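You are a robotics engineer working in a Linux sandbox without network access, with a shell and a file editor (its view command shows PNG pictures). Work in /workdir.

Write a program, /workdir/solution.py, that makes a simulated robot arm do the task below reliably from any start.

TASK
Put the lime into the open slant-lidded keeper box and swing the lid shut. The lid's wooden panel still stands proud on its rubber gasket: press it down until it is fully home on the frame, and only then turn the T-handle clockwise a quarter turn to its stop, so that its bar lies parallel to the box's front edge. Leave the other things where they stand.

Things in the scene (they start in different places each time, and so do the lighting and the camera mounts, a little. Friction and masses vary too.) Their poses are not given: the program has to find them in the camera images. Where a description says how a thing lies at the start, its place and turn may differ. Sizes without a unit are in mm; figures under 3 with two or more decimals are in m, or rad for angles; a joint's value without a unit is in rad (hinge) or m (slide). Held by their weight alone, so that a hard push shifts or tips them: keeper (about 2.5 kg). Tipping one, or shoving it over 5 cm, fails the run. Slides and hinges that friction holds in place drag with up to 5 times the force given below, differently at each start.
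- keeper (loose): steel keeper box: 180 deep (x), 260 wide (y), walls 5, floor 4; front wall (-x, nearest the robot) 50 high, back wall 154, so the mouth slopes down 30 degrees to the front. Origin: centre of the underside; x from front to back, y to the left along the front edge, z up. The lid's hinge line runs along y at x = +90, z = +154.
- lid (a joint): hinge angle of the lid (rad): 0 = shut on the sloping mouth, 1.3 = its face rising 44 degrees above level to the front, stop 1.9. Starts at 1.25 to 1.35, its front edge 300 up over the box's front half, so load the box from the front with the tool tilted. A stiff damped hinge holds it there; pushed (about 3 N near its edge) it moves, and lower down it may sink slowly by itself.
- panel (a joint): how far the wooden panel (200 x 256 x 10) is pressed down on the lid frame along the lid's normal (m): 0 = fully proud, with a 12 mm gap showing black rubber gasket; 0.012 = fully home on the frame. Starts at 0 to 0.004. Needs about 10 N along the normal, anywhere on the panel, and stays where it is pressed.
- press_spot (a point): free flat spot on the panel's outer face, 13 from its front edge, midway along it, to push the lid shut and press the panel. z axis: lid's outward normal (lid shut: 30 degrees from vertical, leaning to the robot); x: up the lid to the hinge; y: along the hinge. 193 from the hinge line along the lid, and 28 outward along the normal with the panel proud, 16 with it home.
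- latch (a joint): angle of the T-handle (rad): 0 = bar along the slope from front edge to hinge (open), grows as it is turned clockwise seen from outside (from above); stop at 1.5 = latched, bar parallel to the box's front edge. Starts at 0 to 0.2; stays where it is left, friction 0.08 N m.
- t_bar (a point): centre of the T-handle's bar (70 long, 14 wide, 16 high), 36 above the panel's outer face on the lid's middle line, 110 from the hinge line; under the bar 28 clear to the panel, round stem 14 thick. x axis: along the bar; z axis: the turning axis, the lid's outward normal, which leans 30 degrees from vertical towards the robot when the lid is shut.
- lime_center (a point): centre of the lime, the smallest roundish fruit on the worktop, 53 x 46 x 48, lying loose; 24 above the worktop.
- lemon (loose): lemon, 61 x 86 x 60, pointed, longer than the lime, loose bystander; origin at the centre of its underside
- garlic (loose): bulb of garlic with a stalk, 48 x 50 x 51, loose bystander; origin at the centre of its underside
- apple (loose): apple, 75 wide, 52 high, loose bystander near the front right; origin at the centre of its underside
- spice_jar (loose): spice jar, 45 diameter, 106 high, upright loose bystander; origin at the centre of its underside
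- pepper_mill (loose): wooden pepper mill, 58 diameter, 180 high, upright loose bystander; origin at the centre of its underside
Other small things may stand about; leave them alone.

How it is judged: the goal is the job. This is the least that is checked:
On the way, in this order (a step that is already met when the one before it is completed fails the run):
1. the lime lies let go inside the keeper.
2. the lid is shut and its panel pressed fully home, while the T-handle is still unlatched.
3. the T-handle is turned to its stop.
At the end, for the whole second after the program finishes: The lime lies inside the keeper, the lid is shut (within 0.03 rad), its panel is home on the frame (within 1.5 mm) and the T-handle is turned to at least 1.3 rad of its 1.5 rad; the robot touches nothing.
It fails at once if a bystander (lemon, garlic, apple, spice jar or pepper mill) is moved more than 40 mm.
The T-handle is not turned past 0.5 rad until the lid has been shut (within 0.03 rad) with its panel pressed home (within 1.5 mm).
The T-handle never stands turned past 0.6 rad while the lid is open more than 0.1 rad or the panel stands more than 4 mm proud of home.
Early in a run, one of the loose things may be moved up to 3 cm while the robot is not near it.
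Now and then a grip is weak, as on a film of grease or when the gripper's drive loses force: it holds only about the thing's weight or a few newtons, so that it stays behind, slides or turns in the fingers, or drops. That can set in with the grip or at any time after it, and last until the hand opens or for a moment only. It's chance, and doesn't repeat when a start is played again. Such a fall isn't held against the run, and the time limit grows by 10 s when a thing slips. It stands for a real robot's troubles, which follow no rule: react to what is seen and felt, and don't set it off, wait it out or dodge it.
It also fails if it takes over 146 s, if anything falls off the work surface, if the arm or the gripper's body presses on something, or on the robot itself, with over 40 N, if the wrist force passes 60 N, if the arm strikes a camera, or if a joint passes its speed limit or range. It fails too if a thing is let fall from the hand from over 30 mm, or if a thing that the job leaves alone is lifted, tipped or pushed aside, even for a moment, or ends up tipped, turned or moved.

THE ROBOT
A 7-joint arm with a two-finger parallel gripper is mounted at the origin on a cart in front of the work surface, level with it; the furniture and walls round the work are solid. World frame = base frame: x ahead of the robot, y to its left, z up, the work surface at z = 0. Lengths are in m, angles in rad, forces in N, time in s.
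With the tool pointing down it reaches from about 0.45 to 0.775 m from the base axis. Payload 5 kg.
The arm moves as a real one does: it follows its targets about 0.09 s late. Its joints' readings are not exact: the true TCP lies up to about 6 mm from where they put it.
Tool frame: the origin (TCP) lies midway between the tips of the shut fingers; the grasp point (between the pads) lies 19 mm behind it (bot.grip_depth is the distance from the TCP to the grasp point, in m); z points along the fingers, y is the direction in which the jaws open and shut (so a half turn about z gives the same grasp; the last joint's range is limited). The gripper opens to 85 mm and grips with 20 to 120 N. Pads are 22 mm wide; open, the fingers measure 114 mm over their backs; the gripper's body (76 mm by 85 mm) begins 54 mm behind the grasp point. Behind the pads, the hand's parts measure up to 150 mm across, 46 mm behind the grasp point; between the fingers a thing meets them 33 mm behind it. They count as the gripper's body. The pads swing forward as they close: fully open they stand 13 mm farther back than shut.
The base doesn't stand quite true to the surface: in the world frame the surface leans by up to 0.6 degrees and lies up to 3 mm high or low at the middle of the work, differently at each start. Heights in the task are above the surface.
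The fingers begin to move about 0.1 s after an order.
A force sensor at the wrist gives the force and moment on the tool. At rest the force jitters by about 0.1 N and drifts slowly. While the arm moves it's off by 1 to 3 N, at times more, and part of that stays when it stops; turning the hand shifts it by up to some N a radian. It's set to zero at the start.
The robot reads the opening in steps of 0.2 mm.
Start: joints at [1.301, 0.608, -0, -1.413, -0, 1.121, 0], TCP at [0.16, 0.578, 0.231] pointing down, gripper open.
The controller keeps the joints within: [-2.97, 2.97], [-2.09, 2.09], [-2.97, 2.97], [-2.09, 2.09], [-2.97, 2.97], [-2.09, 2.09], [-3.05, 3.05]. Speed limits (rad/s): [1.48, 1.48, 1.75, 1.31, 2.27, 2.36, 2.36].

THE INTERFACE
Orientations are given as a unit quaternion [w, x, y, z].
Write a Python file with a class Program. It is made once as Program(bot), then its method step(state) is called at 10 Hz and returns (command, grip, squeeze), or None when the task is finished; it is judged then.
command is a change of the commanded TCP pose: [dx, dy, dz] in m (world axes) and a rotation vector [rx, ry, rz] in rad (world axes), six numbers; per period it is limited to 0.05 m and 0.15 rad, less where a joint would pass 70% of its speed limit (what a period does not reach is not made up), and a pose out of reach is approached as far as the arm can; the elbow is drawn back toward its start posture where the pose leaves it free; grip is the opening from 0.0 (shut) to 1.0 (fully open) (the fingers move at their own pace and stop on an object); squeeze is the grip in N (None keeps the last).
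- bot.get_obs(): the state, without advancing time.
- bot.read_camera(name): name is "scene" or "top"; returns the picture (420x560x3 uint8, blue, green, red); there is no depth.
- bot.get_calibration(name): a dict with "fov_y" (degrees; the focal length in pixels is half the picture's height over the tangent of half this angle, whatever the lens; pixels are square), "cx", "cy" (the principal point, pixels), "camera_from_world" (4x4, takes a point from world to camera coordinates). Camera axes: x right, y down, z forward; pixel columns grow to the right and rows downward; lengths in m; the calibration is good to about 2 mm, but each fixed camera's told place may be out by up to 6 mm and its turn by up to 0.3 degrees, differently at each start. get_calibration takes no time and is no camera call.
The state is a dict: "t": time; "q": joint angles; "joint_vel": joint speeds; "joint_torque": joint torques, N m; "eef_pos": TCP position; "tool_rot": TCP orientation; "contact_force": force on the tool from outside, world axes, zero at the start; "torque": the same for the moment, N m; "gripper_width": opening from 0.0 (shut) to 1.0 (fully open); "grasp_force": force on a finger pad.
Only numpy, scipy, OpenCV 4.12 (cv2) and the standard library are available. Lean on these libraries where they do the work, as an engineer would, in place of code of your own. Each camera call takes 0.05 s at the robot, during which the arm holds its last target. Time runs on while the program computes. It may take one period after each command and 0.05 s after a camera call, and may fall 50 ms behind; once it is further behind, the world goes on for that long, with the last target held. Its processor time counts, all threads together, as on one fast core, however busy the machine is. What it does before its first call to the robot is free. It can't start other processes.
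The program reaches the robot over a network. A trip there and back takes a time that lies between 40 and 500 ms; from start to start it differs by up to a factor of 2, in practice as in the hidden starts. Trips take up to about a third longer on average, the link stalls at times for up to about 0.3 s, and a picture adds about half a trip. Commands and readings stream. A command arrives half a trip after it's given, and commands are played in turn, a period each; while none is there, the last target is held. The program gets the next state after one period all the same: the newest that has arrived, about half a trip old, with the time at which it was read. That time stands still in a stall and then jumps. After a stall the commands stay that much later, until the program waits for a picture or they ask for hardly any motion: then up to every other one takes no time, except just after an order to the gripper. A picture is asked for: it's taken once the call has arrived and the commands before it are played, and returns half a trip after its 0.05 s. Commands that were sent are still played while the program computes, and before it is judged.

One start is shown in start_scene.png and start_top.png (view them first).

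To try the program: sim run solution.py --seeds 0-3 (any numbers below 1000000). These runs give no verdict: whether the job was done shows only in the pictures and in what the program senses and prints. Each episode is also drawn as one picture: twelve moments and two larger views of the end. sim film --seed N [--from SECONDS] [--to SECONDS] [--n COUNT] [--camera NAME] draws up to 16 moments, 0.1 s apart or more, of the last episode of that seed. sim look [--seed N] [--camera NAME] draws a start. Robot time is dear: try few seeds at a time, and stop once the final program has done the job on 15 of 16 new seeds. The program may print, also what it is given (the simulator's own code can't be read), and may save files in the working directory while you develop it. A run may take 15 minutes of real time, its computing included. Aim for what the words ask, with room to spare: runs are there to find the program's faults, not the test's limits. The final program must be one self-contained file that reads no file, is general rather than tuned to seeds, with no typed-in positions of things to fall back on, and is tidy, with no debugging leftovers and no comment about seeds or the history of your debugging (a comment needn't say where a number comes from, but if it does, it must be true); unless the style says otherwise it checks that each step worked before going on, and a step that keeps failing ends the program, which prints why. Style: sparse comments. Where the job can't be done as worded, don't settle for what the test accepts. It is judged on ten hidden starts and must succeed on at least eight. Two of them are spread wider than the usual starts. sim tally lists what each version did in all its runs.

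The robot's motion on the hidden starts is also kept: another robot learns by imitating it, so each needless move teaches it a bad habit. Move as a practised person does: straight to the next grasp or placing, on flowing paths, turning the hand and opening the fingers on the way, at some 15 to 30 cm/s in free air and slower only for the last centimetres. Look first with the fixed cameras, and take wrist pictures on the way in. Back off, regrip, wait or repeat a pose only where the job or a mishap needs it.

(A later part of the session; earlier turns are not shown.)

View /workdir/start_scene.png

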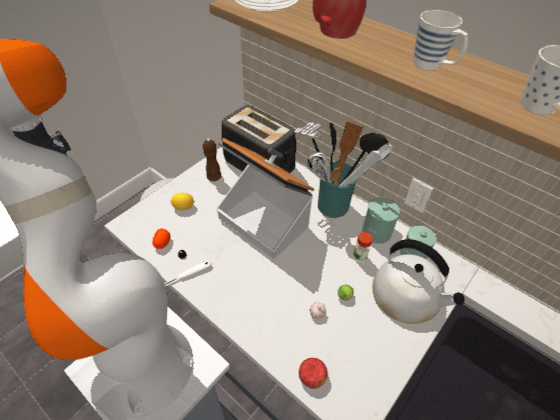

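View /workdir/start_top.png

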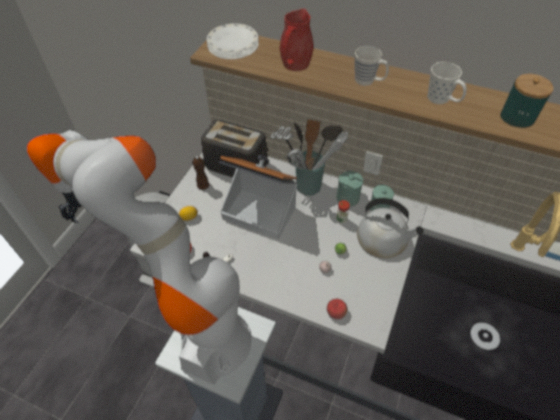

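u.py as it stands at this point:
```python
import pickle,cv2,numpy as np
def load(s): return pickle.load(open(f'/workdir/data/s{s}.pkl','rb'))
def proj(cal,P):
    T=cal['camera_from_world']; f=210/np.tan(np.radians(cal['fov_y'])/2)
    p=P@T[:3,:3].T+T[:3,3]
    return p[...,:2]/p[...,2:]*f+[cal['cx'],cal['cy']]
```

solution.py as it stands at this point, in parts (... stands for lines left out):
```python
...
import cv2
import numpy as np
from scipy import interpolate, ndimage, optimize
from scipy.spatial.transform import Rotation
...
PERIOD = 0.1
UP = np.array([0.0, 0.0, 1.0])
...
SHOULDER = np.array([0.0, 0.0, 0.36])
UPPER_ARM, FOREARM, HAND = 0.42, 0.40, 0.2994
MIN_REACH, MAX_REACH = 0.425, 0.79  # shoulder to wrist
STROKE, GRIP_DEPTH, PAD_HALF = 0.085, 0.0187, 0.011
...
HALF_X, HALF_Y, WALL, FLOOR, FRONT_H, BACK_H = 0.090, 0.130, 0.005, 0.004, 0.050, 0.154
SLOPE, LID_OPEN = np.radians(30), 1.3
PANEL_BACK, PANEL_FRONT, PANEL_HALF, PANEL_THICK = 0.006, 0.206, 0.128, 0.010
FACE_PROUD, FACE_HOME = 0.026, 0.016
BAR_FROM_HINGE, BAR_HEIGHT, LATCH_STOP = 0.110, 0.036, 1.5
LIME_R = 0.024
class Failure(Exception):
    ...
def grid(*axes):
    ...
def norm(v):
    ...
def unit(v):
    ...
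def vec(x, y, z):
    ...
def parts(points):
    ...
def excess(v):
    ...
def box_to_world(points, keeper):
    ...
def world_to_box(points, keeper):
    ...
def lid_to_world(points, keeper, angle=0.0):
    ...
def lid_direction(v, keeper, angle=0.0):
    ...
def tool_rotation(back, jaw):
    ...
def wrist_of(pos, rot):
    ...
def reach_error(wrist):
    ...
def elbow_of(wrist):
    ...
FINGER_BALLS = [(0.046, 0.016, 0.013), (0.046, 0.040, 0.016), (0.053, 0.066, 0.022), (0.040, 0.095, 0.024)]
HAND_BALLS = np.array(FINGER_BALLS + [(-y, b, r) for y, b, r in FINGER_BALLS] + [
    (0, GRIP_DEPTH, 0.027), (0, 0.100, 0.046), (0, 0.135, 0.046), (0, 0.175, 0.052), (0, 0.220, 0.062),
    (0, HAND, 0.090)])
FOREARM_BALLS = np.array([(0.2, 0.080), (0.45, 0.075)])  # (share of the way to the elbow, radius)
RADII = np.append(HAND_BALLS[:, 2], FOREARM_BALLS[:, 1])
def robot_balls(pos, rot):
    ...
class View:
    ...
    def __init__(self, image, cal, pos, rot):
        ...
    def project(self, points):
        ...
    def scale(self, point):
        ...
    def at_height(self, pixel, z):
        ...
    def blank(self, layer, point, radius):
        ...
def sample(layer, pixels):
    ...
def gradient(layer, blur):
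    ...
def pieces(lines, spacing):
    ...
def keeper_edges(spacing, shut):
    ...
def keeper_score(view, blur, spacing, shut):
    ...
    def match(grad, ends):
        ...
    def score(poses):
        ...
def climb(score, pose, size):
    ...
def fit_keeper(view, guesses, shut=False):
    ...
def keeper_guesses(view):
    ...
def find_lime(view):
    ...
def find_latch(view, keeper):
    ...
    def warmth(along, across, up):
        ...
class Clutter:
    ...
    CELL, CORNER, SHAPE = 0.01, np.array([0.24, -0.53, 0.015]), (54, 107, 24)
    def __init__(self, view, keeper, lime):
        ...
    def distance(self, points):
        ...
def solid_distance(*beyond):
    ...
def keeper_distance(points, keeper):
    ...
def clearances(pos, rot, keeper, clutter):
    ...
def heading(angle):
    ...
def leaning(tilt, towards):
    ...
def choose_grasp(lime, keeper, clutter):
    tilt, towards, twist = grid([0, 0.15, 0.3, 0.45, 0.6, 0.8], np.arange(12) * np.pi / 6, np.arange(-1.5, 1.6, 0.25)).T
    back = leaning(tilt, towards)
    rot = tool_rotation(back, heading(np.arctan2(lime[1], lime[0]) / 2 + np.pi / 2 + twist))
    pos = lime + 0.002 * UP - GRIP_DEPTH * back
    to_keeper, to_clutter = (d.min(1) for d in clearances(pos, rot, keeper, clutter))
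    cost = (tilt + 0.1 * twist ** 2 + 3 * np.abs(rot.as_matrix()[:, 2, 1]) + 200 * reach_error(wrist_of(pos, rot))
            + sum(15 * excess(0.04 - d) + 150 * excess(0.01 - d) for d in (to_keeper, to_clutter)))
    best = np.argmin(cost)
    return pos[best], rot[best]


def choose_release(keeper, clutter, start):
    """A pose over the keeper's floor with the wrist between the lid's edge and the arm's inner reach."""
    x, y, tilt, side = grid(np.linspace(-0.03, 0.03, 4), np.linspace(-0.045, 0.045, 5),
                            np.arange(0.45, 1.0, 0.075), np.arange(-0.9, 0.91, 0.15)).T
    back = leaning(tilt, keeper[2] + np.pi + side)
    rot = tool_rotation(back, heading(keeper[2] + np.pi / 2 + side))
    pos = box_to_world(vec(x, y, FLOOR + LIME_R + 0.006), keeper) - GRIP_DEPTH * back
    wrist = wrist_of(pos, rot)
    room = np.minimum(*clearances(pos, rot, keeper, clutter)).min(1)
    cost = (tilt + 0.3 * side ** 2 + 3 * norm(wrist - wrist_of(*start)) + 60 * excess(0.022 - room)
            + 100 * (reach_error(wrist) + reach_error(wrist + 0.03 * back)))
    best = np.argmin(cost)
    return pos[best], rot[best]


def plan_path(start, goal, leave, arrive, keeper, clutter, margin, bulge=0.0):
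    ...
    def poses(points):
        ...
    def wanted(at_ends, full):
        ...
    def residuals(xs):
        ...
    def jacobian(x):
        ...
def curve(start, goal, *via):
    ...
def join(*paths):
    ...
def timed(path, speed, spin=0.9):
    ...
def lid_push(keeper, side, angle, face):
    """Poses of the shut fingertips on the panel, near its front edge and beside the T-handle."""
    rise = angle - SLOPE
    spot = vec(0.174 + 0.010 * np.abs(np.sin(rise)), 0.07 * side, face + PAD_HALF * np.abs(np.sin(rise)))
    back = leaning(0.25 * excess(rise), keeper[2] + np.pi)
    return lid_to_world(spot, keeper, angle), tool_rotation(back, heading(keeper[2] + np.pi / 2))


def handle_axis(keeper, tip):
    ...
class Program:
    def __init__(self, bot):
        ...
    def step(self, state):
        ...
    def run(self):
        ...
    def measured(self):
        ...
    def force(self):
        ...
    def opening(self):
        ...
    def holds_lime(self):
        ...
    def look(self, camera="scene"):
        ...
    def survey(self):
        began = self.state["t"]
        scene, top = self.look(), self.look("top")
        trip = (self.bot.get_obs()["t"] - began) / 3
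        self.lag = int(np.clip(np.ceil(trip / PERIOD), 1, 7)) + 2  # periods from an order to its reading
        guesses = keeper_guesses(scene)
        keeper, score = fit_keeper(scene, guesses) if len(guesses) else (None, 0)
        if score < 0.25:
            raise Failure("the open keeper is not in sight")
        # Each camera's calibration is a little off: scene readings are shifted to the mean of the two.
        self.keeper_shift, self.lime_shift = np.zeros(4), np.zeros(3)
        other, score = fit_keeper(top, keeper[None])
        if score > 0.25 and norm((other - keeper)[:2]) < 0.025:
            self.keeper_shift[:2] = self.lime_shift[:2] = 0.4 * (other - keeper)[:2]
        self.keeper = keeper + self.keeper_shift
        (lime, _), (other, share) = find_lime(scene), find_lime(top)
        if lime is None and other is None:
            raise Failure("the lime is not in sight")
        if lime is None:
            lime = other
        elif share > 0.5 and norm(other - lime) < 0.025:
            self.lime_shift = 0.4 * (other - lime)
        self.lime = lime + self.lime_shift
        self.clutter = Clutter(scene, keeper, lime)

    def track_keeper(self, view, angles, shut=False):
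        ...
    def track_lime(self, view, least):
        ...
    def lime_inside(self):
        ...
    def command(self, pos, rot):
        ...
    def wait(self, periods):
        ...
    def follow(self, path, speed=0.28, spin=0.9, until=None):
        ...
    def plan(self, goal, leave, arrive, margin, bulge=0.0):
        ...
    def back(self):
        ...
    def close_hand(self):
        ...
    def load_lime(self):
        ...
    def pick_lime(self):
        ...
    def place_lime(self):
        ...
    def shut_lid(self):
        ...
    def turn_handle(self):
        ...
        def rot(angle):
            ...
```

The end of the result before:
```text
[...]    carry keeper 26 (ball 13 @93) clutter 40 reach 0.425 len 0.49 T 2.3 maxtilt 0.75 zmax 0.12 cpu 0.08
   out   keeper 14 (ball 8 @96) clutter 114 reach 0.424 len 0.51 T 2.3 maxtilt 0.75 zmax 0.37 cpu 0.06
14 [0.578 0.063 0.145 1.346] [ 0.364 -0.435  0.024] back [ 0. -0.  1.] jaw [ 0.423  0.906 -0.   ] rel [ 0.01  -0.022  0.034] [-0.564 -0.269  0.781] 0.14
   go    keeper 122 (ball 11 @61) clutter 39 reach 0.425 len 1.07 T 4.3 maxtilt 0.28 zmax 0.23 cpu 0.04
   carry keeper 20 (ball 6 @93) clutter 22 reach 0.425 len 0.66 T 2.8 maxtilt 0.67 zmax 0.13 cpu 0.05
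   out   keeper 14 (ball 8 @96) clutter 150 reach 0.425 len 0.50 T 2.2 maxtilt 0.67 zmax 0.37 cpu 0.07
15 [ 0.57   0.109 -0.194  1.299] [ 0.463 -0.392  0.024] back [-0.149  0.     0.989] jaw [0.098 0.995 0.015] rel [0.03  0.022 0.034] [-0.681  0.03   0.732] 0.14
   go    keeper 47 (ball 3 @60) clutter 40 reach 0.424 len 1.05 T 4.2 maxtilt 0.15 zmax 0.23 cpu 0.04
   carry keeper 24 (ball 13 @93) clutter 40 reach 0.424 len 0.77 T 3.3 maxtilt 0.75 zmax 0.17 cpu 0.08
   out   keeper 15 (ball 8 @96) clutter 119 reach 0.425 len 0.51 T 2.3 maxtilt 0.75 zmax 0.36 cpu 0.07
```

```bash
cd /workdir; cat > dbg.txt <<'E'

import pickle as _pk, time as _tm, os as _os
_Base = Program
class Program(_Base):
    def __init__(s, bot):
        super().__init__(bot); s._log=[]; s._views=[]; s._name='/workdir/data/run_%d_%d.pkl'%(_tm.time()*1e6,_os.getpid()); print(s._name); s._f=open(s._name,'wb')
    def look(s, camera='scene'):
        v=super().look(camera); _pk.dump(('view',dict(t=s.state['t'],cam=camera,im=v.image,cal=s.bot.get_calibration(camera),pos=s.pose[0],rot=s.pose[1].as_quat(),keeper=getattr(s,'keeper',None),shift=getattr(s,'keeper_shift',None))),s._f); return v
    def step(s, st):
        r=super().step(st)
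        g=s.job; names=[]
        while g is not None and g.gi_frame is not None: names.append(g.gi_code.co_name); g=g.gi_yieldfrom
        _pk.dump(('st',dict(st,cp=s.pose[0],cr=s.pose[1].as_quat(),grip=s.grip,ph='/'.join(names[1:]),keeper=getattr(s,'keeper',None),lime=getattr(s,'lime',None),lag=getattr(s,'lag',0))),s._f); s._f.flush()
        return r
E
cat > go.sh <<'E'
cat ${2:-solution.py} dbg.txt > dev.py; sim run dev.py --seeds $1 > o.txt; python3 - <<'P'
import re,os
t=open('o.txt').read()
for s,n in zip(re.findall(r'seed (\d+):',t),re.findall(r'/workdir/data/\S+',t)): os.rename(n,f'data/r{s}.pkl')
P
grep -v -e data/run -e printed: o.txt
E
cat >> u.py <<'E'
from scipy.spatial.transform import Rotation as Ro
np.set_printoptions(precision=3,suppress=True,linewidth=220)
def run(s):
    f=open(f'/workdir/data/r{s}.pkl','rb'); L=[];V=[]
    while True:
        try: k,d=pickle.load(f)
        except Exception: return L,V
        (L if k=='st' else V).append(d)
E
cat > show.py <<'E'
from u import *; import sys; from solution import *
L,V=run(sys.argv[1]); a,b,k=float(sys.argv[2]),float(sys.argv[3]),int(sys.argv[4])
f=lambda v,n=0:' '.join('%.*f'%(n,x) for x in v)
for d in L[::k]:
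    if not a<=d['t']<=b: continue
    K=d['keeper']; M=np.array([lid_direction(e,K) for e in np.eye(3)])
    e=(Ro.from_quat(d['cr'])*Ro.from_quat(d['tool_rot'],scalar_first=True).inv()).magnitude()
    print('%.2f'%d['t'],d['ph'][-18:],'|',f(M@(d['eef_pos']-lid_to_world(np.zeros(3),K))*1e3,1),'|e',f(M@(d['cp']-d['eef_pos'])*1e3,1),'%.3f'%e,'|F',f(M@d['contact_force'],1),'|M',f(M@d['torque'],2),'|w %.1f %.0f'%(d['gripper_width']*85,d['grasp_force']),*(['|',f(d['q'],2)] if len(sys.argv)>5 else []))
E
bash go.sh 0-1; python3 show.py 0 0 19 3 q; python3 show.py 0 19 50 1
```

```text
seed 0: ran (10.48 s, 0.17 s of it while the program computed)
  peaks (forces smoothed over 0.04 s; joint_speed as a share of its limit): {'wrist_N': 2.69, 'joint_speed': 0.7}
    Stopped: missed
seed 1: stopped at 18.12 s: the force at the wrist passed 60 N (18.12 s, 0.32 s of it while the program computed)
  peaks (forces smoothed over 0.04 s; joint_speed as a share of its limit): {'wrist_N': 68.13, 'joint_speed': 0.7}
seed 0 drawn, picture: /workdir/pics/film_26_0.png
seed 1 drawn, picture: /workdir/pics/film_26_1.png
2 run
0.00 e/pick_lime/follow | 481.8 441.2 367.5 |e -0.8 -1.6 -0.4 0.000 |F 0.0 0.0 0.0 |M 0.01 -0.00 -0.00 |w 85.1 0 | 1.30 0.61 0.00 -1.41 0.00 1.12 0.00
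1.52 e/pick_lime/follow | 481.8 441.2 367.5 |e -21.8 -36.7 -9.2 0.028 |F 0.1 -0.0 0.1 |M 0.00 -0.01 0.02 |w 85.1 0 | 1.30 0.61 0.00 -1.41 0.00 1.12 0.00
1.82 e/pick_lime/follow | 480.4 438.1 366.6 |e -60.6 -95.3 -21.7 0.101 |F 0.7 0.9 -0.2 |M -0.02 0.02 -0.03 |w 85.1 0 | 1.30 0.60 -0.00 -1.42 0.00 1.12 -0.00
2.13 e/pick_lime/follow | 456.9 399.9 357.2 |e -78.9 -126.3 -24.8 0.138 |F 0.5 0.9 0.5 |M -0.02 -0.00 0.00 |w 85.1 0 | 1.24 0.51 0.00 -1.57 0.01 1.04 -0.08
2.40 e/pick_lime/follow | 420.9 345.0 345.4 |e -81.6 -144.2 -24.8 0.145 |F 0.7 0.2 -0.5 |M 0.05 -0.03 0.04 |w 85.1 0 | 1.13 0.38 0.01 -1.75 0.05 0.96 -0.25
2.73 e/pick_lime/follow | 375.6 270.0 331.7 |e -72.2 -143.1 -24.1 0.152 |F 0.3 0.9 -1.2 |M 0.10 -0.10 0.06 |w 85.1 0 | 0.96 0.24 -0.00 -1.91 0.13 0.94 -0.54
3.03 e/pick_lime/follow | 338.4 199.8 320.2 |e -68.9 -147.4 -28.4 0.174 |F -0.1 0.8 1.0 |M 0.03 -0.08 -0.00 |w 85.1 0 | 0.82 0.15 -0.05 -1.99 0.18 1.00 -0.81
3.34 e/pick_lime/follow | 302.3 125.3 306.9 |e -65.2 -147.1 -34.5 0.204 |F 0.2 -0.8 -0.4 |M 0.06 -0.16 0.02 |w 85.1 0 | 0.69 0.10 -0.12 -2.03 0.17 1.09 -1.07
3.64 e/pick_lime/follow | 268.5 50.9 291.1 |e -62.9 -146.3 -41.8 0.237 |F 1.6 -0.2 -0.6 |M 0.01 -0.15 -0.00 |w 85.1 0 | 0.57 0.08 -0.20 -2.05 0.12 1.14 -1.33
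3.93 e/pick_lime/follow | 237.0 -21.2 272.3 |e -62.4 -146.4 -50.6 0.263 |F 1.7 0.4 -0.2 |M -0.03 -0.10 -0.04 |w 85.1 0 | 0.46 0.07 -0.28 -2.05 0.06 1.15 -1.60
4.23 e/pick_lime/follow | 205.5 -94.6 249.1 |e -60.8 -143.4 -60.2 0.278 |F 0.3 -1.1 0.6 |M -0.04 -0.09 -0.03 |w 85.1 0 | 0.33 0.09 -0.34 -2.04 0.00 1.11 -1.88
4.53 e/pick_lime/follow | 175.4 -164.7 222.4 |e -55.0 -142.4 -72.9 0.317 |F 0.6 0.8 -0.0 |M -0.04 -0.04 -0.02 |w 85.1 0 | 0.20 0.14 -0.40 -2.02 -0.01 1.03 -2.18
4.84 e/pick_lime/follow | 144.0 -239.1 187.9 |e -34.1 -134.3 -85.6 0.403 |F 0.7 -0.5 0.6 |M -0.05 0.06 -0.05 |w 85.1 0 | 0.05 0.23 -0.44 -1.96 0.03 0.92 -2.52
5.13 e/pick_lime/follow | 120.4 -306.4 149.6 |e -3.1 -117.0 -93.0 0.504 |F 2.4 -1.0 0.0 |M -0.07 0.12 -0.05 |w 85.1 0 | -0.15 0.34 -0.40 -1.89 0.11 0.82 -2.87
5.42 e/pick_lime/follow | 115.0 -346.6 121.0 |e 18.9 -110.3 -108.7 0.601 |F 1.4 -0.5 -0.1 |M -0.04 0.16 -0.03 |w 85.1 0 | -0.42 0.41 -0.17 -1.84 0.07 0.77 -3.03
5.74 e/pick_lime/follow | 123.6 -370.8 95.8 |e 14.5 -88.0 -94.5 0.491 |F -0.0 -0.5 1.0 |M -0.05 0.16 -0.05 |w 85.1 0 | -0.76 0.48 0.19 -1.81 -0.15 0.74 -3.04
6.68 e/pick_lime/follow | 142.0 -397.5 51.5 |e -1.9 -52.2 -67.8 0.302 |F 0.7 -0.7 0.0 |M -0.00 0.15 -0.03 |w 85.1 0 | -1.06 0.65 0.53 -1.77 -0.46 0.72 -3.04
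6.98 e/pick_lime/follow | 141.9 -396.2 50.1 |e 8.5 -49.8 -96.1 0.302 |F 1.1 -0.9 0.9 |M 0.01 0.15 -0.01 |w 85.1 0 | -1.05 0.65 0.52 -1.77 -0.46 0.72 -3.04
7.28 e/pick_lime/follow | 144.7 -387.4 30.8 |e 15.7 -57.7 -102.3 0.302 |F 0.5 -0.6 0.4 |M -0.01 0.14 0.01 |w 85.1 0 | -1.01 0.69 0.50 -1.77 -0.48 0.69 -3.00
7.56 ck_lime/close_hand | 154.1 -384.1 3.6 |e 7.9 -60.8 -79.3 0.302 |F 0.7 -0.3 0.3 |M -0.02 0.15 -0.02 |w 85.1 0 | -0.98 0.74 0.47 -1.76 -0.51 0.64 -2.97
7.88 ck_lime/close_hand | 164.4 -383.0 -22.5 |e -2.5 -61.9 -53.2 0.302 |F 0.9 -0.7 0.4 |M -0.01 0.15 -0.02 |w 85.1 0 | -0.95 0.79 0.44 -1.75 -0.54 0.60 -2.94
8.18 ck_lime/close_hand | 165.8 -382.9 -26.1 |e -3.8 -62.0 -49.5 0.302 |F 0.7 -0.7 0.4 |M -0.00 0.14 0.01 |w 72.8 0 | -0.94 0.80 0.43 -1.75 -0.54 0.59 -2.94
8.47 ck_lime/close_hand | 165.8 -382.9 -26.1 |e -3.8 -62.0 -49.5 0.302 |F 0.8 -0.6 0.6 |M -0.01 0.16 -0.02 |w 30.8 0 | -0.94 0.80 0.43 -1.75 -0.54 0.59 -2.94
8.78  | 165.8 -382.9 -26.1 |e -3.8 -62.0 -49.5 0.302 |F 0.5 -0.6 0.2 |M 0.00 0.15 -0.03 |w 0.0 0 | -0.94 0.80 0.43 -1.75 -0.54 0.59 -2.94
```

```bash
cd /workdir; sed -i 's| + np.pi / 2 + twist| - np.pi / 2 + twist|; s|keeper\[2\] + np.pi / 2|keeper[2] - np.pi / 2|' solution.py; bash go.sh 0-1; python3 show.py 0 0 19 3 q; python3 show.py 0 19 50 1
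```

```text
seed 0: stopped at 23.42 s: the force at the wrist passed 60 N (23.42 s, 0.4 s of it while the program computed)
  peaks (forces smoothed over 0.04 s; joint_speed as a share of its limit): {'wrist_N': 60.17, 'joint_speed': 0.7}
seed 1: ran (38.03 s, 0.3 s of it while the program computed)
  peaks (forces smoothed over 0.04 s; joint_speed as a share of its limit): {'wrist_N': 53.41, 'joint_speed': 0.51}
    Done: lime inside, lid shut, panel home, T-handle turned.
seed 0 drawn, picture: /workdir/pics/film_28_0.png
seed 1 drawn, picture: /workdir/pics/film_28_1.png
2 run
0.00 e/pick_lime/follow | 481.8 441.2 367.5 |e -0.8 -1.7 -0.5 0.000 |F 0.0 0.0 0.0 |M 0.01 -0.00 -0.00 |w 85.1 0 | 1.30 0.61 0.00 -1.41 0.00 1.12 0.00
1.60 e/pick_lime/follow | 481.8 441.2 367.5 |e -23.3 -44.5 -12.1 0.036 |F 0.2 0.2 -0.2 |M -0.00 -0.01 0.01 |w 85.1 0 | 1.30 0.61 -0.00 -1.41 0.00 1.12 0.00
1.91 e/pick_lime/follow | 479.8 436.9 366.3 |e -60.4 -110.4 -29.9 0.132 |F 0.3 0.6 -0.1 |M -0.02 0.02 -0.02 |w 85.1 0 | 1.30 0.60 -0.00 -1.43 0.00 1.11 -0.00
2.17 e/pick_lime/follow | 460.4 400.4 356.3 |e -80.6 -143.9 -38.6 0.210 |F 1.7 0.8 0.7 |M -0.05 0.04 -0.04 |w 85.1 0 | 1.25 0.53 -0.01 -1.54 0.01 1.08 -0.03
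2.51 e/pick_lime/follow | 417.1 323.1 335.4 |e -76.9 -136.6 -36.7 0.219 |F 1.0 -0.7 -0.3 |M -0.04 -0.07 -0.01 |w 85.1 0 | 1.15 0.40 -0.04 -1.73 0.05 1.05 -0.08
2.80 e/pick_lime/follow | 378.6 255.1 317.1 |e -76.7 -138.8 -38.5 0.226 |F -0.2 0.1 -1.5 |M -0.04 -0.10 -0.04 |w 85.1 0 | 1.05 0.31 -0.08 -1.85 0.08 1.05 -0.14
3.10 e/pick_lime/follow | 340.1 187.0 298.6 |e -74.9 -141.3 -42.1 0.227 |F -0.7 1.3 -0.0 |M -0.06 -0.10 -0.06 |w 85.1 0 | 0.94 0.24 -0.14 -1.94 0.09 1.07 -0.21
3.40 e/pick_lime/follow | 301.7 116.9 278.5 |e -71.1 -142.0 -46.7 0.224 |F 0.1 -0.5 0.5 |M -0.05 -0.11 -0.05 |w 85.1 0 | 0.82 0.19 -0.22 -2.00 0.07 1.09 -0.28
3.71 e/pick_lime/follow | 264.1 44.3 255.7 |e -67.0 -139.6 -51.8 0.228 |F -0.4 -0.8 -0.4 |M -0.09 -0.14 -0.06 |w 85.1 0 | 0.70 0.17 -0.31 -2.04 0.05 1.08 -0.37
4.01 e/pick_lime/follow | 229.6 -26.3 231.0 |e -65.4 -137.7 -58.7 0.247 |F -0.2 0.8 -0.5 |M -0.07 -0.14 -0.06 |w 85.1 0 | 0.58 0.17 -0.40 -2.05 0.03 1.05 -0.46
4.31 e/pick_lime/follow | 196.2 -96.4 203.1 |e -62.9 -135.4 -66.4 0.271 |F -0.1 -0.1 -0.9 |M -0.04 -0.09 -0.02 |w 85.1 0 | 0.43 0.20 -0.47 -2.04 0.04 0.98 -0.57
4.58 e/pick_lime/follow | 166.9 -157.4 175.1 |e -55.5 -144.0 -76.6 0.299 |F -0.1 -0.0 -0.7 |M -0.04 -0.02 -0.03 |w 85.1 0 | 0.27 0.25 -0.50 -2.02 0.09 0.90 -0.69
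4.90 e/pick_lime/follow | 133.4 -230.9 136.8 |e -24.6 -143.5 -76.3 0.273 |F -1.3 -0.9 -0.2 |M -0.02 0.07 0.00 |w 85.1 0 | 0.07 0.35 -0.52 -1.96 0.24 0.80 -0.86
5.20 e/pick_lime/follow | 111.5 -300.8 98.7 |e 15.2 -141.7 -76.2 0.252 |F -0.5 -1.3 -1.3 |M 0.02 0.14 -0.01 |w 85.1 0 | -0.15 0.45 -0.46 -1.88 0.39 0.73 -1.00
5.51 e/pick_lime/follow | 109.1 -375.9 59.7 |e 29.1 -83.6 -57.7 0.155 |F -0.9 -1.5 0.4 |M 0.04 0.16 -0.00 |w 85.1 0 | -0.36 0.58 -0.39 -1.77 0.49 0.72 -1.07
6.45 e/pick_lime/follow | 138.2 -459.5 2.0 |e -0.1 7.0 -9.1 0.000 |F -0.5 -0.4 -0.5 |M 0.05 0.12 0.02 |w 85.1 0 | -0.57 0.78 -0.31 -1.60 0.49 0.73 -1.02
6.75 e/pick_lime/follow | 138.1 -459.2 1.7 |e 8.2 13.5 -37.8 0.000 |F -0.8 -0.4 -0.2 |M 0.05 0.14 0.02 |w 85.1 0 | -0.57 0.78 -0.30 -1.60 0.48 0.73 -1.02
7.06 e/pick_lime/follow | 138.5 -451.8 -9.5 |e 18.9 7.6 -55.6 0.000 |F -0.9 -0.6 0.6 |M 0.04 0.14 0.01 |w 85.1 0 | -0.58 0.79 -0.26 -1.60 0.45 0.70 -0.99
7.33 e/pick_lime/follow | 146.3 -445.9 -35.9 |e 15.4 2.0 -39.9 0.000 |F -0.7 -0.7 -0.5 |M 0.05 0.13 0.02 |w 85.1 0 | -0.60 0.83 -0.21 -1.60 0.43 0.66 -0.96
7.66 ck_lime/close_hand | 158.0 -444.2 -66.4 |e 3.7 0.3 -9.4 0.000 |F -0.4 -0.6 -0.6 |M 0.03 0.13 0.01 |w 85.1 0 | -0.63 0.89 -0.17 -1.58 0.41 0.60 -0.95
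7.96 ck_lime/close_hand | 161.7 -443.9 -75.7 |e -0.0 -0.0 -0.1 0.000 |F -0.7 -0.7 -0.4 |M 0.05 0.13 0.01 |w 85.1 0 | -0.64 0.91 -0.14 -1.57 0.38 0.58 -0.93
8.23 ck_lime/close_hand | 161.7 -443.9 -75.8 |e -0.0 -0.0 -0.0 0.000 |F -1.2 -0.4 -0.3 |M 0.02 0.11 0.01 |w 47.5 0 | -0.66 0.91 -0.12 -1.57 0.36 0.58 -0.91
8.55 /place_lime/follow | 161.5 -444.0 -75.6 |e -4.3 0.7 10.4 0.001 |F -3.4 0.0 11.5 |M -0.15 0.45 -0.04 |w 43.7 28 | -0.67 0.91 -0.10 -1.57 0.33 0.58 -0.89
8.83 /place_lime/follow | 161.5 -444.0 -75.6 |e -34.4 32.9 65.5 0.059 |F -3.5 -0.2 11.7 |M -0.11 0.49 -0.03 |w 43.7 28 | -0.68 0.91 -0.08 -1.57 0.31 0.57 -0.87
9.13 /place_lime/follow | 156.8 -442.6 -64.2 |e -50.5 90.8 103.0 0.141 |F 0.2 -1.7 -2.4 |M 0.10 0.17 0.02 |w 43.7 30 | -0.69 0.88 -0.07 -1.58 0.28 0.58 -0.85
9.45 /place_lime/follow | 125.5 -408.3 -7.7 |e -13.6 119.9 86.7 0.152 |F -1.4 -1.2 0.1 |M 0.04 0.20 0.02 |w 43.7 30 | -0.62 0.71 -0.08 -1.71 0.26 0.56 -0.77
9.75 /place_lime/follow | 106.3 -348.6 40.9 |e 23.7 100.4 57.2 0.155 |F -0.8 -1.6 -0.6 |M -0.03 0.26 -0.04 |w 43.7 30 | -0.44 0.54 -0.14 -1.86 0.20 0.49 -0.59
11.37 /place_lime/follow | 126.3 -250.3 94.2 |e 5.1 10.7 5.0 0.024 |F -0.3 -0.5 -0.6 |M -0.21 0.22 -0.11 |w 43.7 30 | 0.07 0.39 -0.41 -2.03 -0.07 0.53 -0.04
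11.67 /place_lime/follow | 126.3 -250.3 94.2 |e 28.9 49.0 13.2 0.122 |F -0.3 -0.8 -0.7 |M -0.18 0.22 -0.12 |w 43.7 30 | 0.07 0.39 -0.41 -2.03 -0.07 0.53 -0.04
11.94 /place_lime/follow | 130.1 -244.3 96.4 |e 46.5 90.0 1.6 0.175 |F -1.3 -2.3 -1.3 |M -0.12 0.17 -0.10 |w 43.7 30 | 0.10 0.39 -0.42 -2.03 -0.09 0.54 0.01
12.27 /place_lime/follow | 155.0 -203.4 104.1 |e 24.0 92.6 -36.2 0.114 |F 0.2 -0.7 -0.7 |M -0.26 0.13 -0.16 |w 43.7 30 | 0.28 0.41 -0.47 -2.05 -0.19 0.62 0.28
12.56 /place_lime/follow | 174.7 -157.9 94.2 |e -7.5 83.4 -63.3 0.210 |F 0.1 0.4 -0.5 |M -0.31 0.15 -0.19 |w 43.7 30 | 0.43 0.46 -0.48 -2.05 -0.24 0.64 0.52
12.87 /place_lime/follow | 176.7 -113.9 63.1 |e -30.2 70.7 -69.9 0.289 |F 0.1 -0.9 -0.4 |M -0.33 0.23 -0.20 |w 43.7 30 | 0.55 0.55 -0.49 -2.06 -0.28 0.53 0.71
13.16 /place_lime/follow | 165.1 -78.7 27.1 |e -42.9 62.5 -72.8 0.333 |F -0.9 -0.5 -0.3 |M -0.30 0.38 -0.17 |w 43.7 30 | 0.65 0.64 -0.53 -2.06 -0.32 0.36 0.86
13.47 /place_lime/follow | 143.8 -46.5 -11.7 |e -37.1 46.2 -73.6 0.284 |F -0.0 -0.6 0.3 |M -0.23 0.55 -0.13 |w 43.7 30 | 0.75 0.77 -0.62 -2.05 -0.32 0.12 0.99
13.76 me/place_lime/wait | 120.3 -20.4 -49.7 |e -13.5 20.4 -42.9 0.119 |F -0.4 -0.8 -0.0 |M -0.13 0.71 -0.10 |w 43.7 30 | 0.82 0.92 -0.70 -2.04 -0.25 -0.13 1.07
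14.07 me/place_lime/wait | 105.7 -5.3 -88.4 |e 1.2 5.3 -4.3 0.007 |F -0.5 -0.2 -0.7 |M -0.09 0.81 -0.06 |w 43.7 30 | 0.83 1.07 -0.73 -1.99 -0.17 -0.30 1.11
14.33 load_lime | 105.0 -4.6 -95.3 |e -0.9 6.8 32.2 0.022 |F -0.1 -0.9 0.1 |M -0.05 0.80 -0.05 |w 50.0 0 | 0.83 1.09 -0.73 -1.98 -0.16 -0.31 1.11
14.66 load_lime | 105.4 -4.7 -95.0 |e -0.2 15.8 108.8 0.158 |F -0.3 -1.0 -0.2 |M -0.06 0.73 -0.06 |w 72.2 0 | 0.83 1.09 -0.73 -1.98 -0.16 -0.31 1.11
14.95 load_lime | 103.0 -2.4 -65.2 |e 1.6 24.9 160.0 0.296 |F 0.4 -1.5 -1.4 |M -0.07 0.75 -0.07 |w 72.2 0 | 0.83 0.99 -0.73 -2.02 -0.18 -0.26 1.07
15.27 load_lime | 104.6 7.0 10.4 |e -10.6 27.5 165.5 0.303 |F -0.3 -0.7 -0.8 |M -0.06 0.60 -0.04 |w 60.6 0 | 0.75 0.68 -0.60 -2.06 -0.33 0.03 1.01
15.56 load_lime | 102.8 17.6 88.4 |e -55.4 30.0 150.5 0.207 |F -1.2 -1.9 -0.3 |M -0.02 0.44 -0.04 |w 16.7 0 | 0.57 0.41 -0.35 -2.02 -0.32 0.38 0.85
15.87 load_lime | 90.4 29.9 171.6 |e -123.7 28.1 72.7 0.081 |F -0.6 0.2 -1.0 |M -0.02 0.32 -0.00 |w 0.0 0 | 0.46 0.26 -0.21 -1.91 -0.18 0.74 0.64
16.16 load_lime | 43.3 42.8 230.5 |e -90.4 26.8 -40.2 0.040 |F -0.7 -0.6 1.1 |M -0.01 0.29 -0.01 |w 0.0 0 | 0.42 0.22 -0.18 -1.74 -0.12 0.96 0.54
16.40 shut_lid/follow | -19.1 49.3 239.2 |e -28.8 18.2 -58.6 0.072 |F 0.3 -2.1 2.0 |M 0.04 0.38 0.00 |w 0.0 0 | 0.40 0.25 -0.18 -1.62 -0.14 0.97 0.50
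17.51 shut_lid/follow | -50.1 62.3 173.1 |e 20.6 6.5 9.7 0.038 |F -0.8 -1.2 -0.1 |M 0.03 0.29 -0.01 |w 0.0 0 | 0.30 0.44 -0.14 -1.45 -0.05 0.98 0.41
17.79 shut_lid/follow | -48.9 62.4 173.2 |e 48.5 7.6 11.6 0.075 |F -1.1 -0.8 -0.0 |M 0.03 0.27 -0.00 |w 0.0 0 | 0.30 0.44 -0.14 -1.45 -0.05 0.98 0.42
18.10 shut_lid/follow | -30.0 63.7 175.4 |e 58.6 6.3 5.9 0.087 |F -0.6 -1.2 -0.1 |M 0.03 0.25 0.00 |w 0.0 0 | 0.30 0.42 -0.12 -1.49 -0.05 0.99 0.42
18.40 shut_lid/follow | -1.1 64.9 177.3 |e 57.7 5.1 -4.2 0.086 |F -1.0 -0.5 -0.2 |M 0.04 0.22 -0.00 |w 0.0 0 | 0.30 0.40 -0.11 -1.55 -0.05 0.99 0.43
18.72 shut_lid/follow | 28.9 64.8 173.2 |e 54.0 5.2 -12.9 0.086 |F -6.0 -1.2 -2.0 |M 0.15 -1.04 0.05 |w 0.0 2 | 0.30 0.39 -0.09 -1.60 -0.04 0.97 0.44
19.00 shut_lid/follow | 55.2 64.9 165.3 |e 51.4 5.1 -21.8 0.088 |F -6.0 -2.0 -1.6 |M 0.14 -1.08 0.02 |w 0.0 2 | 0.30 0.39 -0.08 -1.65 -0.03 0.96 0.44
19.00 shut_lid/follow | 55.2 64.9 165.3 |e 51.4 5.1 -21.8 0.088 |F -6.0 -2.0 -1.6 |M 0.14 -1.08 0.02 |w 0.0 2
19.12 shut_lid/follow | 65.7 64.9 160.8 |e 48.3 5.1 -23.8 0.086 |F -6.2 -0.9 -0.8 |M 0.05 -1.09 0.01 |w 0.0 2
19.22 shut_lid/follow | 74.4 64.9 156.4 |e 46.5 5.1 -26.3 0.086 |F -6.5 -0.4 -0.7 |M 0.02 -1.14 0.01 |w 0.0 2
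19.32 shut_lid/follow | 82.8 64.9 151.6 |e 44.5 5.1 -28.7 0.087 |F -5.9 -1.0 -1.2 |M 0.01 -1.08 -0.03 |w -0.0 2
19.42 shut_lid/follow | 91.0 65.0 146.3 |e 42.5 5.0 -31.0 0.087 |F -6.2 -0.2 -0.8 |M -0.07 -1.04 -0.05 |w -0.0 2
19.52 shut_lid/follow | 98.9 65.0 140.6 |e 40.6 5.0 -33.0 0.083 |F -6.5 -0.1 0.1 |M -0.11 -0.98 -0.07 |w -0.0 2
19.60 shut_lid/follow | 105.2 65.0 135.5 |e 40.5 5.0 -35.4 0.073 |F -6.0 0.5 -0.6 |M -0.13 -0.94 -0.06 |w -0.0 2
19.72 shut_lid/follow | 113.6 65.0 127.9 |e 37.9 5.0 -35.5 0.058 |F -5.5 0.3 0.5 |M -0.21 -0.92 -0.14 |w -0.0 2
19.82 shut_lid/follow | 120.5 65.0 120.9 |e 36.5 5.0 -36.7 0.045 |F -5.4 0.0 1.2 |M -0.20 -0.80 -0.15 |w -0.0 2
19.92 shut_lid/follow | 126.9 65.0 113.6 |e 35.0 5.0 -37.8 0.032 |F -5.6 0.3 1.0 |M -0.26 -0.75 -0.17 |w -0.0 2
20.02 shut_lid/follow | 133.0 65.1 106.0 |e 33.4 4.9 -38.9 0.021 |F -5.1 1.2 0.8 |M -0.28 -0.77 -0.15 |w -0.0 2
20.12 shut_lid/follow | 139.0 65.0 98.4 |e 31.3 5.0 -40.1 0.015 |F -6.2 0.0 1.1 |M -0.13 -0.85 -0.06 |w -0.0 2
20.22 shut_lid/follow | 145.1 65.0 90.8 |e 28.4 5.0 -40.9 0.014 |F -5.4 -0.9 2.1 |M 0.00 -0.82 -0.02 |w -0.0 2
20.29 shut_lid/follow | 149.5 65.0 84.9 |e 26.1 5.0 -41.2 0.014 |F -5.7 -0.5 2.1 |M -0.02 -0.76 -0.01 |w -0.0 2
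20.42 shut_lid/follow | 156.2 65.0 74.8 |e 20.4 5.0 -34.1 0.014 |F -5.7 -0.3 2.0 |M -0.03 -0.71 -0.03 |w -0.0 2
20.51 shut_lid/follow | 160.7 65.0 67.1 |e 16.1 5.0 -27.1 0.013 |F -4.8 -0.6 2.3 |M -0.01 -0.63 -0.04 |w -0.0 2
20.62 shut_lid | 165.4 65.0 57.6 |e 11.4 5.0 -18.1 0.013 |F -5.2 -0.4 2.1 |M -0.01 -0.58 -0.04 |w -0.0 2
20.71 shut_lid | 169.0 65.0 49.7 |e 7.8 5.0 -10.6 0.013 |F -4.5 -0.2 2.0 |M -0.03 -0.50 -0.03 |w -0.0 2
20.82 shut_lid | 172.2 64.9 41.3 |e 4.6 5.1 -2.6 0.013 |F -4.0 -0.8 2.7 |M -0.01 -0.42 -0.02 |w -0.0 2
20.91 shut_lid | 174.0 64.9 36.3 |e 2.8 5.1 2.0 0.013 |F -4.0 -0.6 3.3 |M -0.02 -0.31 -0.01 |w -0.0 3
21.02 shut_lid | 174.4 65.0 33.3 |e 2.4 5.0 4.6 0.014 |F -11.4 -1.5 9.1 |M 0.19 -1.19 0.09 |w -0.0 5
21.12 shut_lid | 174.5 65.0 32.5 |e 2.2 5.0 5.0 0.014 |F -10.2 -1.2 8.7 |M 0.17 -0.98 0.07 |w -0.0 5
21.21 shut_lid | 174.5 65.0 32.1 |e 2.2 5.0 5.0 0.014 |F -10.4 -1.6 9.1 |M 0.17 -1.00 0.07 |w -0.0 5
21.32 shut_lid | 174.5 65.0 31.6 |e 2.2 5.0 5.1 0.014 |F -10.0 -1.1 8.7 |M 0.17 -1.00 0.07 |w -0.0 5
21.41 shut_lid | 174.5 65.0 31.3 |e 2.3 5.0 5.1 0.014 |F -10.4 -1.0 9.6 |M 0.16 -1.00 0.06 |w -0.0 5
21.49 shut_lid | 174.5 65.0 30.9 |e 2.3 5.0 5.0 0.014 |F -10.2 -1.2 9.1 |M 0.17 -1.00 0.08 |w -0.0 5
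21.60 shut_lid | 174.5 65.0 30.5 |e 2.3 5.0 5.0 0.014 |F -10.8 -1.3 8.8 |M 0.17 -1.00 0.09 |w -0.0 5
21.71 shut_lid | 174.5 65.0 30.1 |e 2.3 5.0 5.1 0.014 |F -10.3 -1.2 8.6 |M 0.16 -1.01 0.04 |w -0.0 5
21.80 shut_lid | 174.5 65.0 29.7 |e 2.3 5.0 5.0 0.014 |F -10.6 -1.1 8.7 |M 0.15 -1.03 0.07 |w -0.0 5
21.92 shut_lid | 174.5 65.0 29.2 |e 2.3 5.0 5.1 0.014 |F -10.7 -1.2 9.3 |M 0.16 -1.02 0.06 |w -0.0 5
21.98 shut_lid | 174.5 65.0 29.0 |e 2.3 5.0 5.0 0.014 |F -10.4 -1.2 9.1 |M 0.14 -1.00 0.04 |w -0.0 5
22.07 shut_lid | 174.5 65.0 28.6 |e 2.3 5.0 4.9 0.014 |F -10.5 -1.3 9.0 |M 0.15 -1.00 0.06 |w -0.0 5
22.21 shut_lid | 174.5 65.0 28.1 |e 2.3 5.0 5.1 0.014 |F -10.6 -1.3 8.6 |M 0.14 -1.02 0.05 |w -0.0 5
22.31 shut_lid | 174.5 65.0 27.7 |e 2.3 5.0 5.1 0.014 |F -10.5 -1.1 8.8 |M 0.14 -1.02 0.06 |w -0.0 5
22.42 shut_lid | 174.5 65.0 27.2 |e 2.3 5.0 5.1 0.014 |F -10.5 -1.1 8.9 |M 0.11 -1.03 0.05 |w -0.0 5
22.51 shut_lid | 174.5 65.0 26.9 |e 2.3 5.0 5.1 0.014 |F -10.6 -0.8 9.0 |M 0.13 -1.00 0.04 |w -0.0 5
22.60 shut_lid | 174.5 65.0 26.5 |e 2.3 5.0 5.0 0.014 |F -10.4 -1.0 8.9 |M 0.12 -1.02 0.05 |w -0.0 5
22.69 shut_lid | 174.5 65.0 26.1 |e 2.3 5.0 5.0 0.014 |F -10.8 -1.4 10.3 |M 0.13 -0.95 0.07 |w -0.0 5
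22.82 shut_lid | 174.5 65.1 25.7 |e 2.3 4.9 5.0 0.014 |F -12.3 -1.3 17.9 |M 0.24 -0.42 0.12 |w -0.0 9
22.92 shut_lid | 174.5 65.1 25.5 |e 2.3 4.9 4.8 0.014 |F -13.4 -2.2 24.9 |M 0.33 0.06 0.15 |w -0.0 13
22.98 shut_lid | 174.5 65.1 25.3 |e 2.3 4.9 4.6 0.014 |F -13.9 -2.4 28.8 |M 0.37 0.33 0.19 |w -0.0 15
23.09 shut_lid/wait | 174.5 65.1 25.0 |e 2.3 4.9 4.9 0.014 |F -15.1 -3.5 36.6 |M 0.50 0.89 0.25 |w -0.0 19
23.21 shut_lid/wait | 174.5 65.1 24.7 |e 2.3 4.9 5.2 0.014 |F -16.0 -3.9 44.8 |M 0.62 1.50 0.31 |w 0.0 23
```

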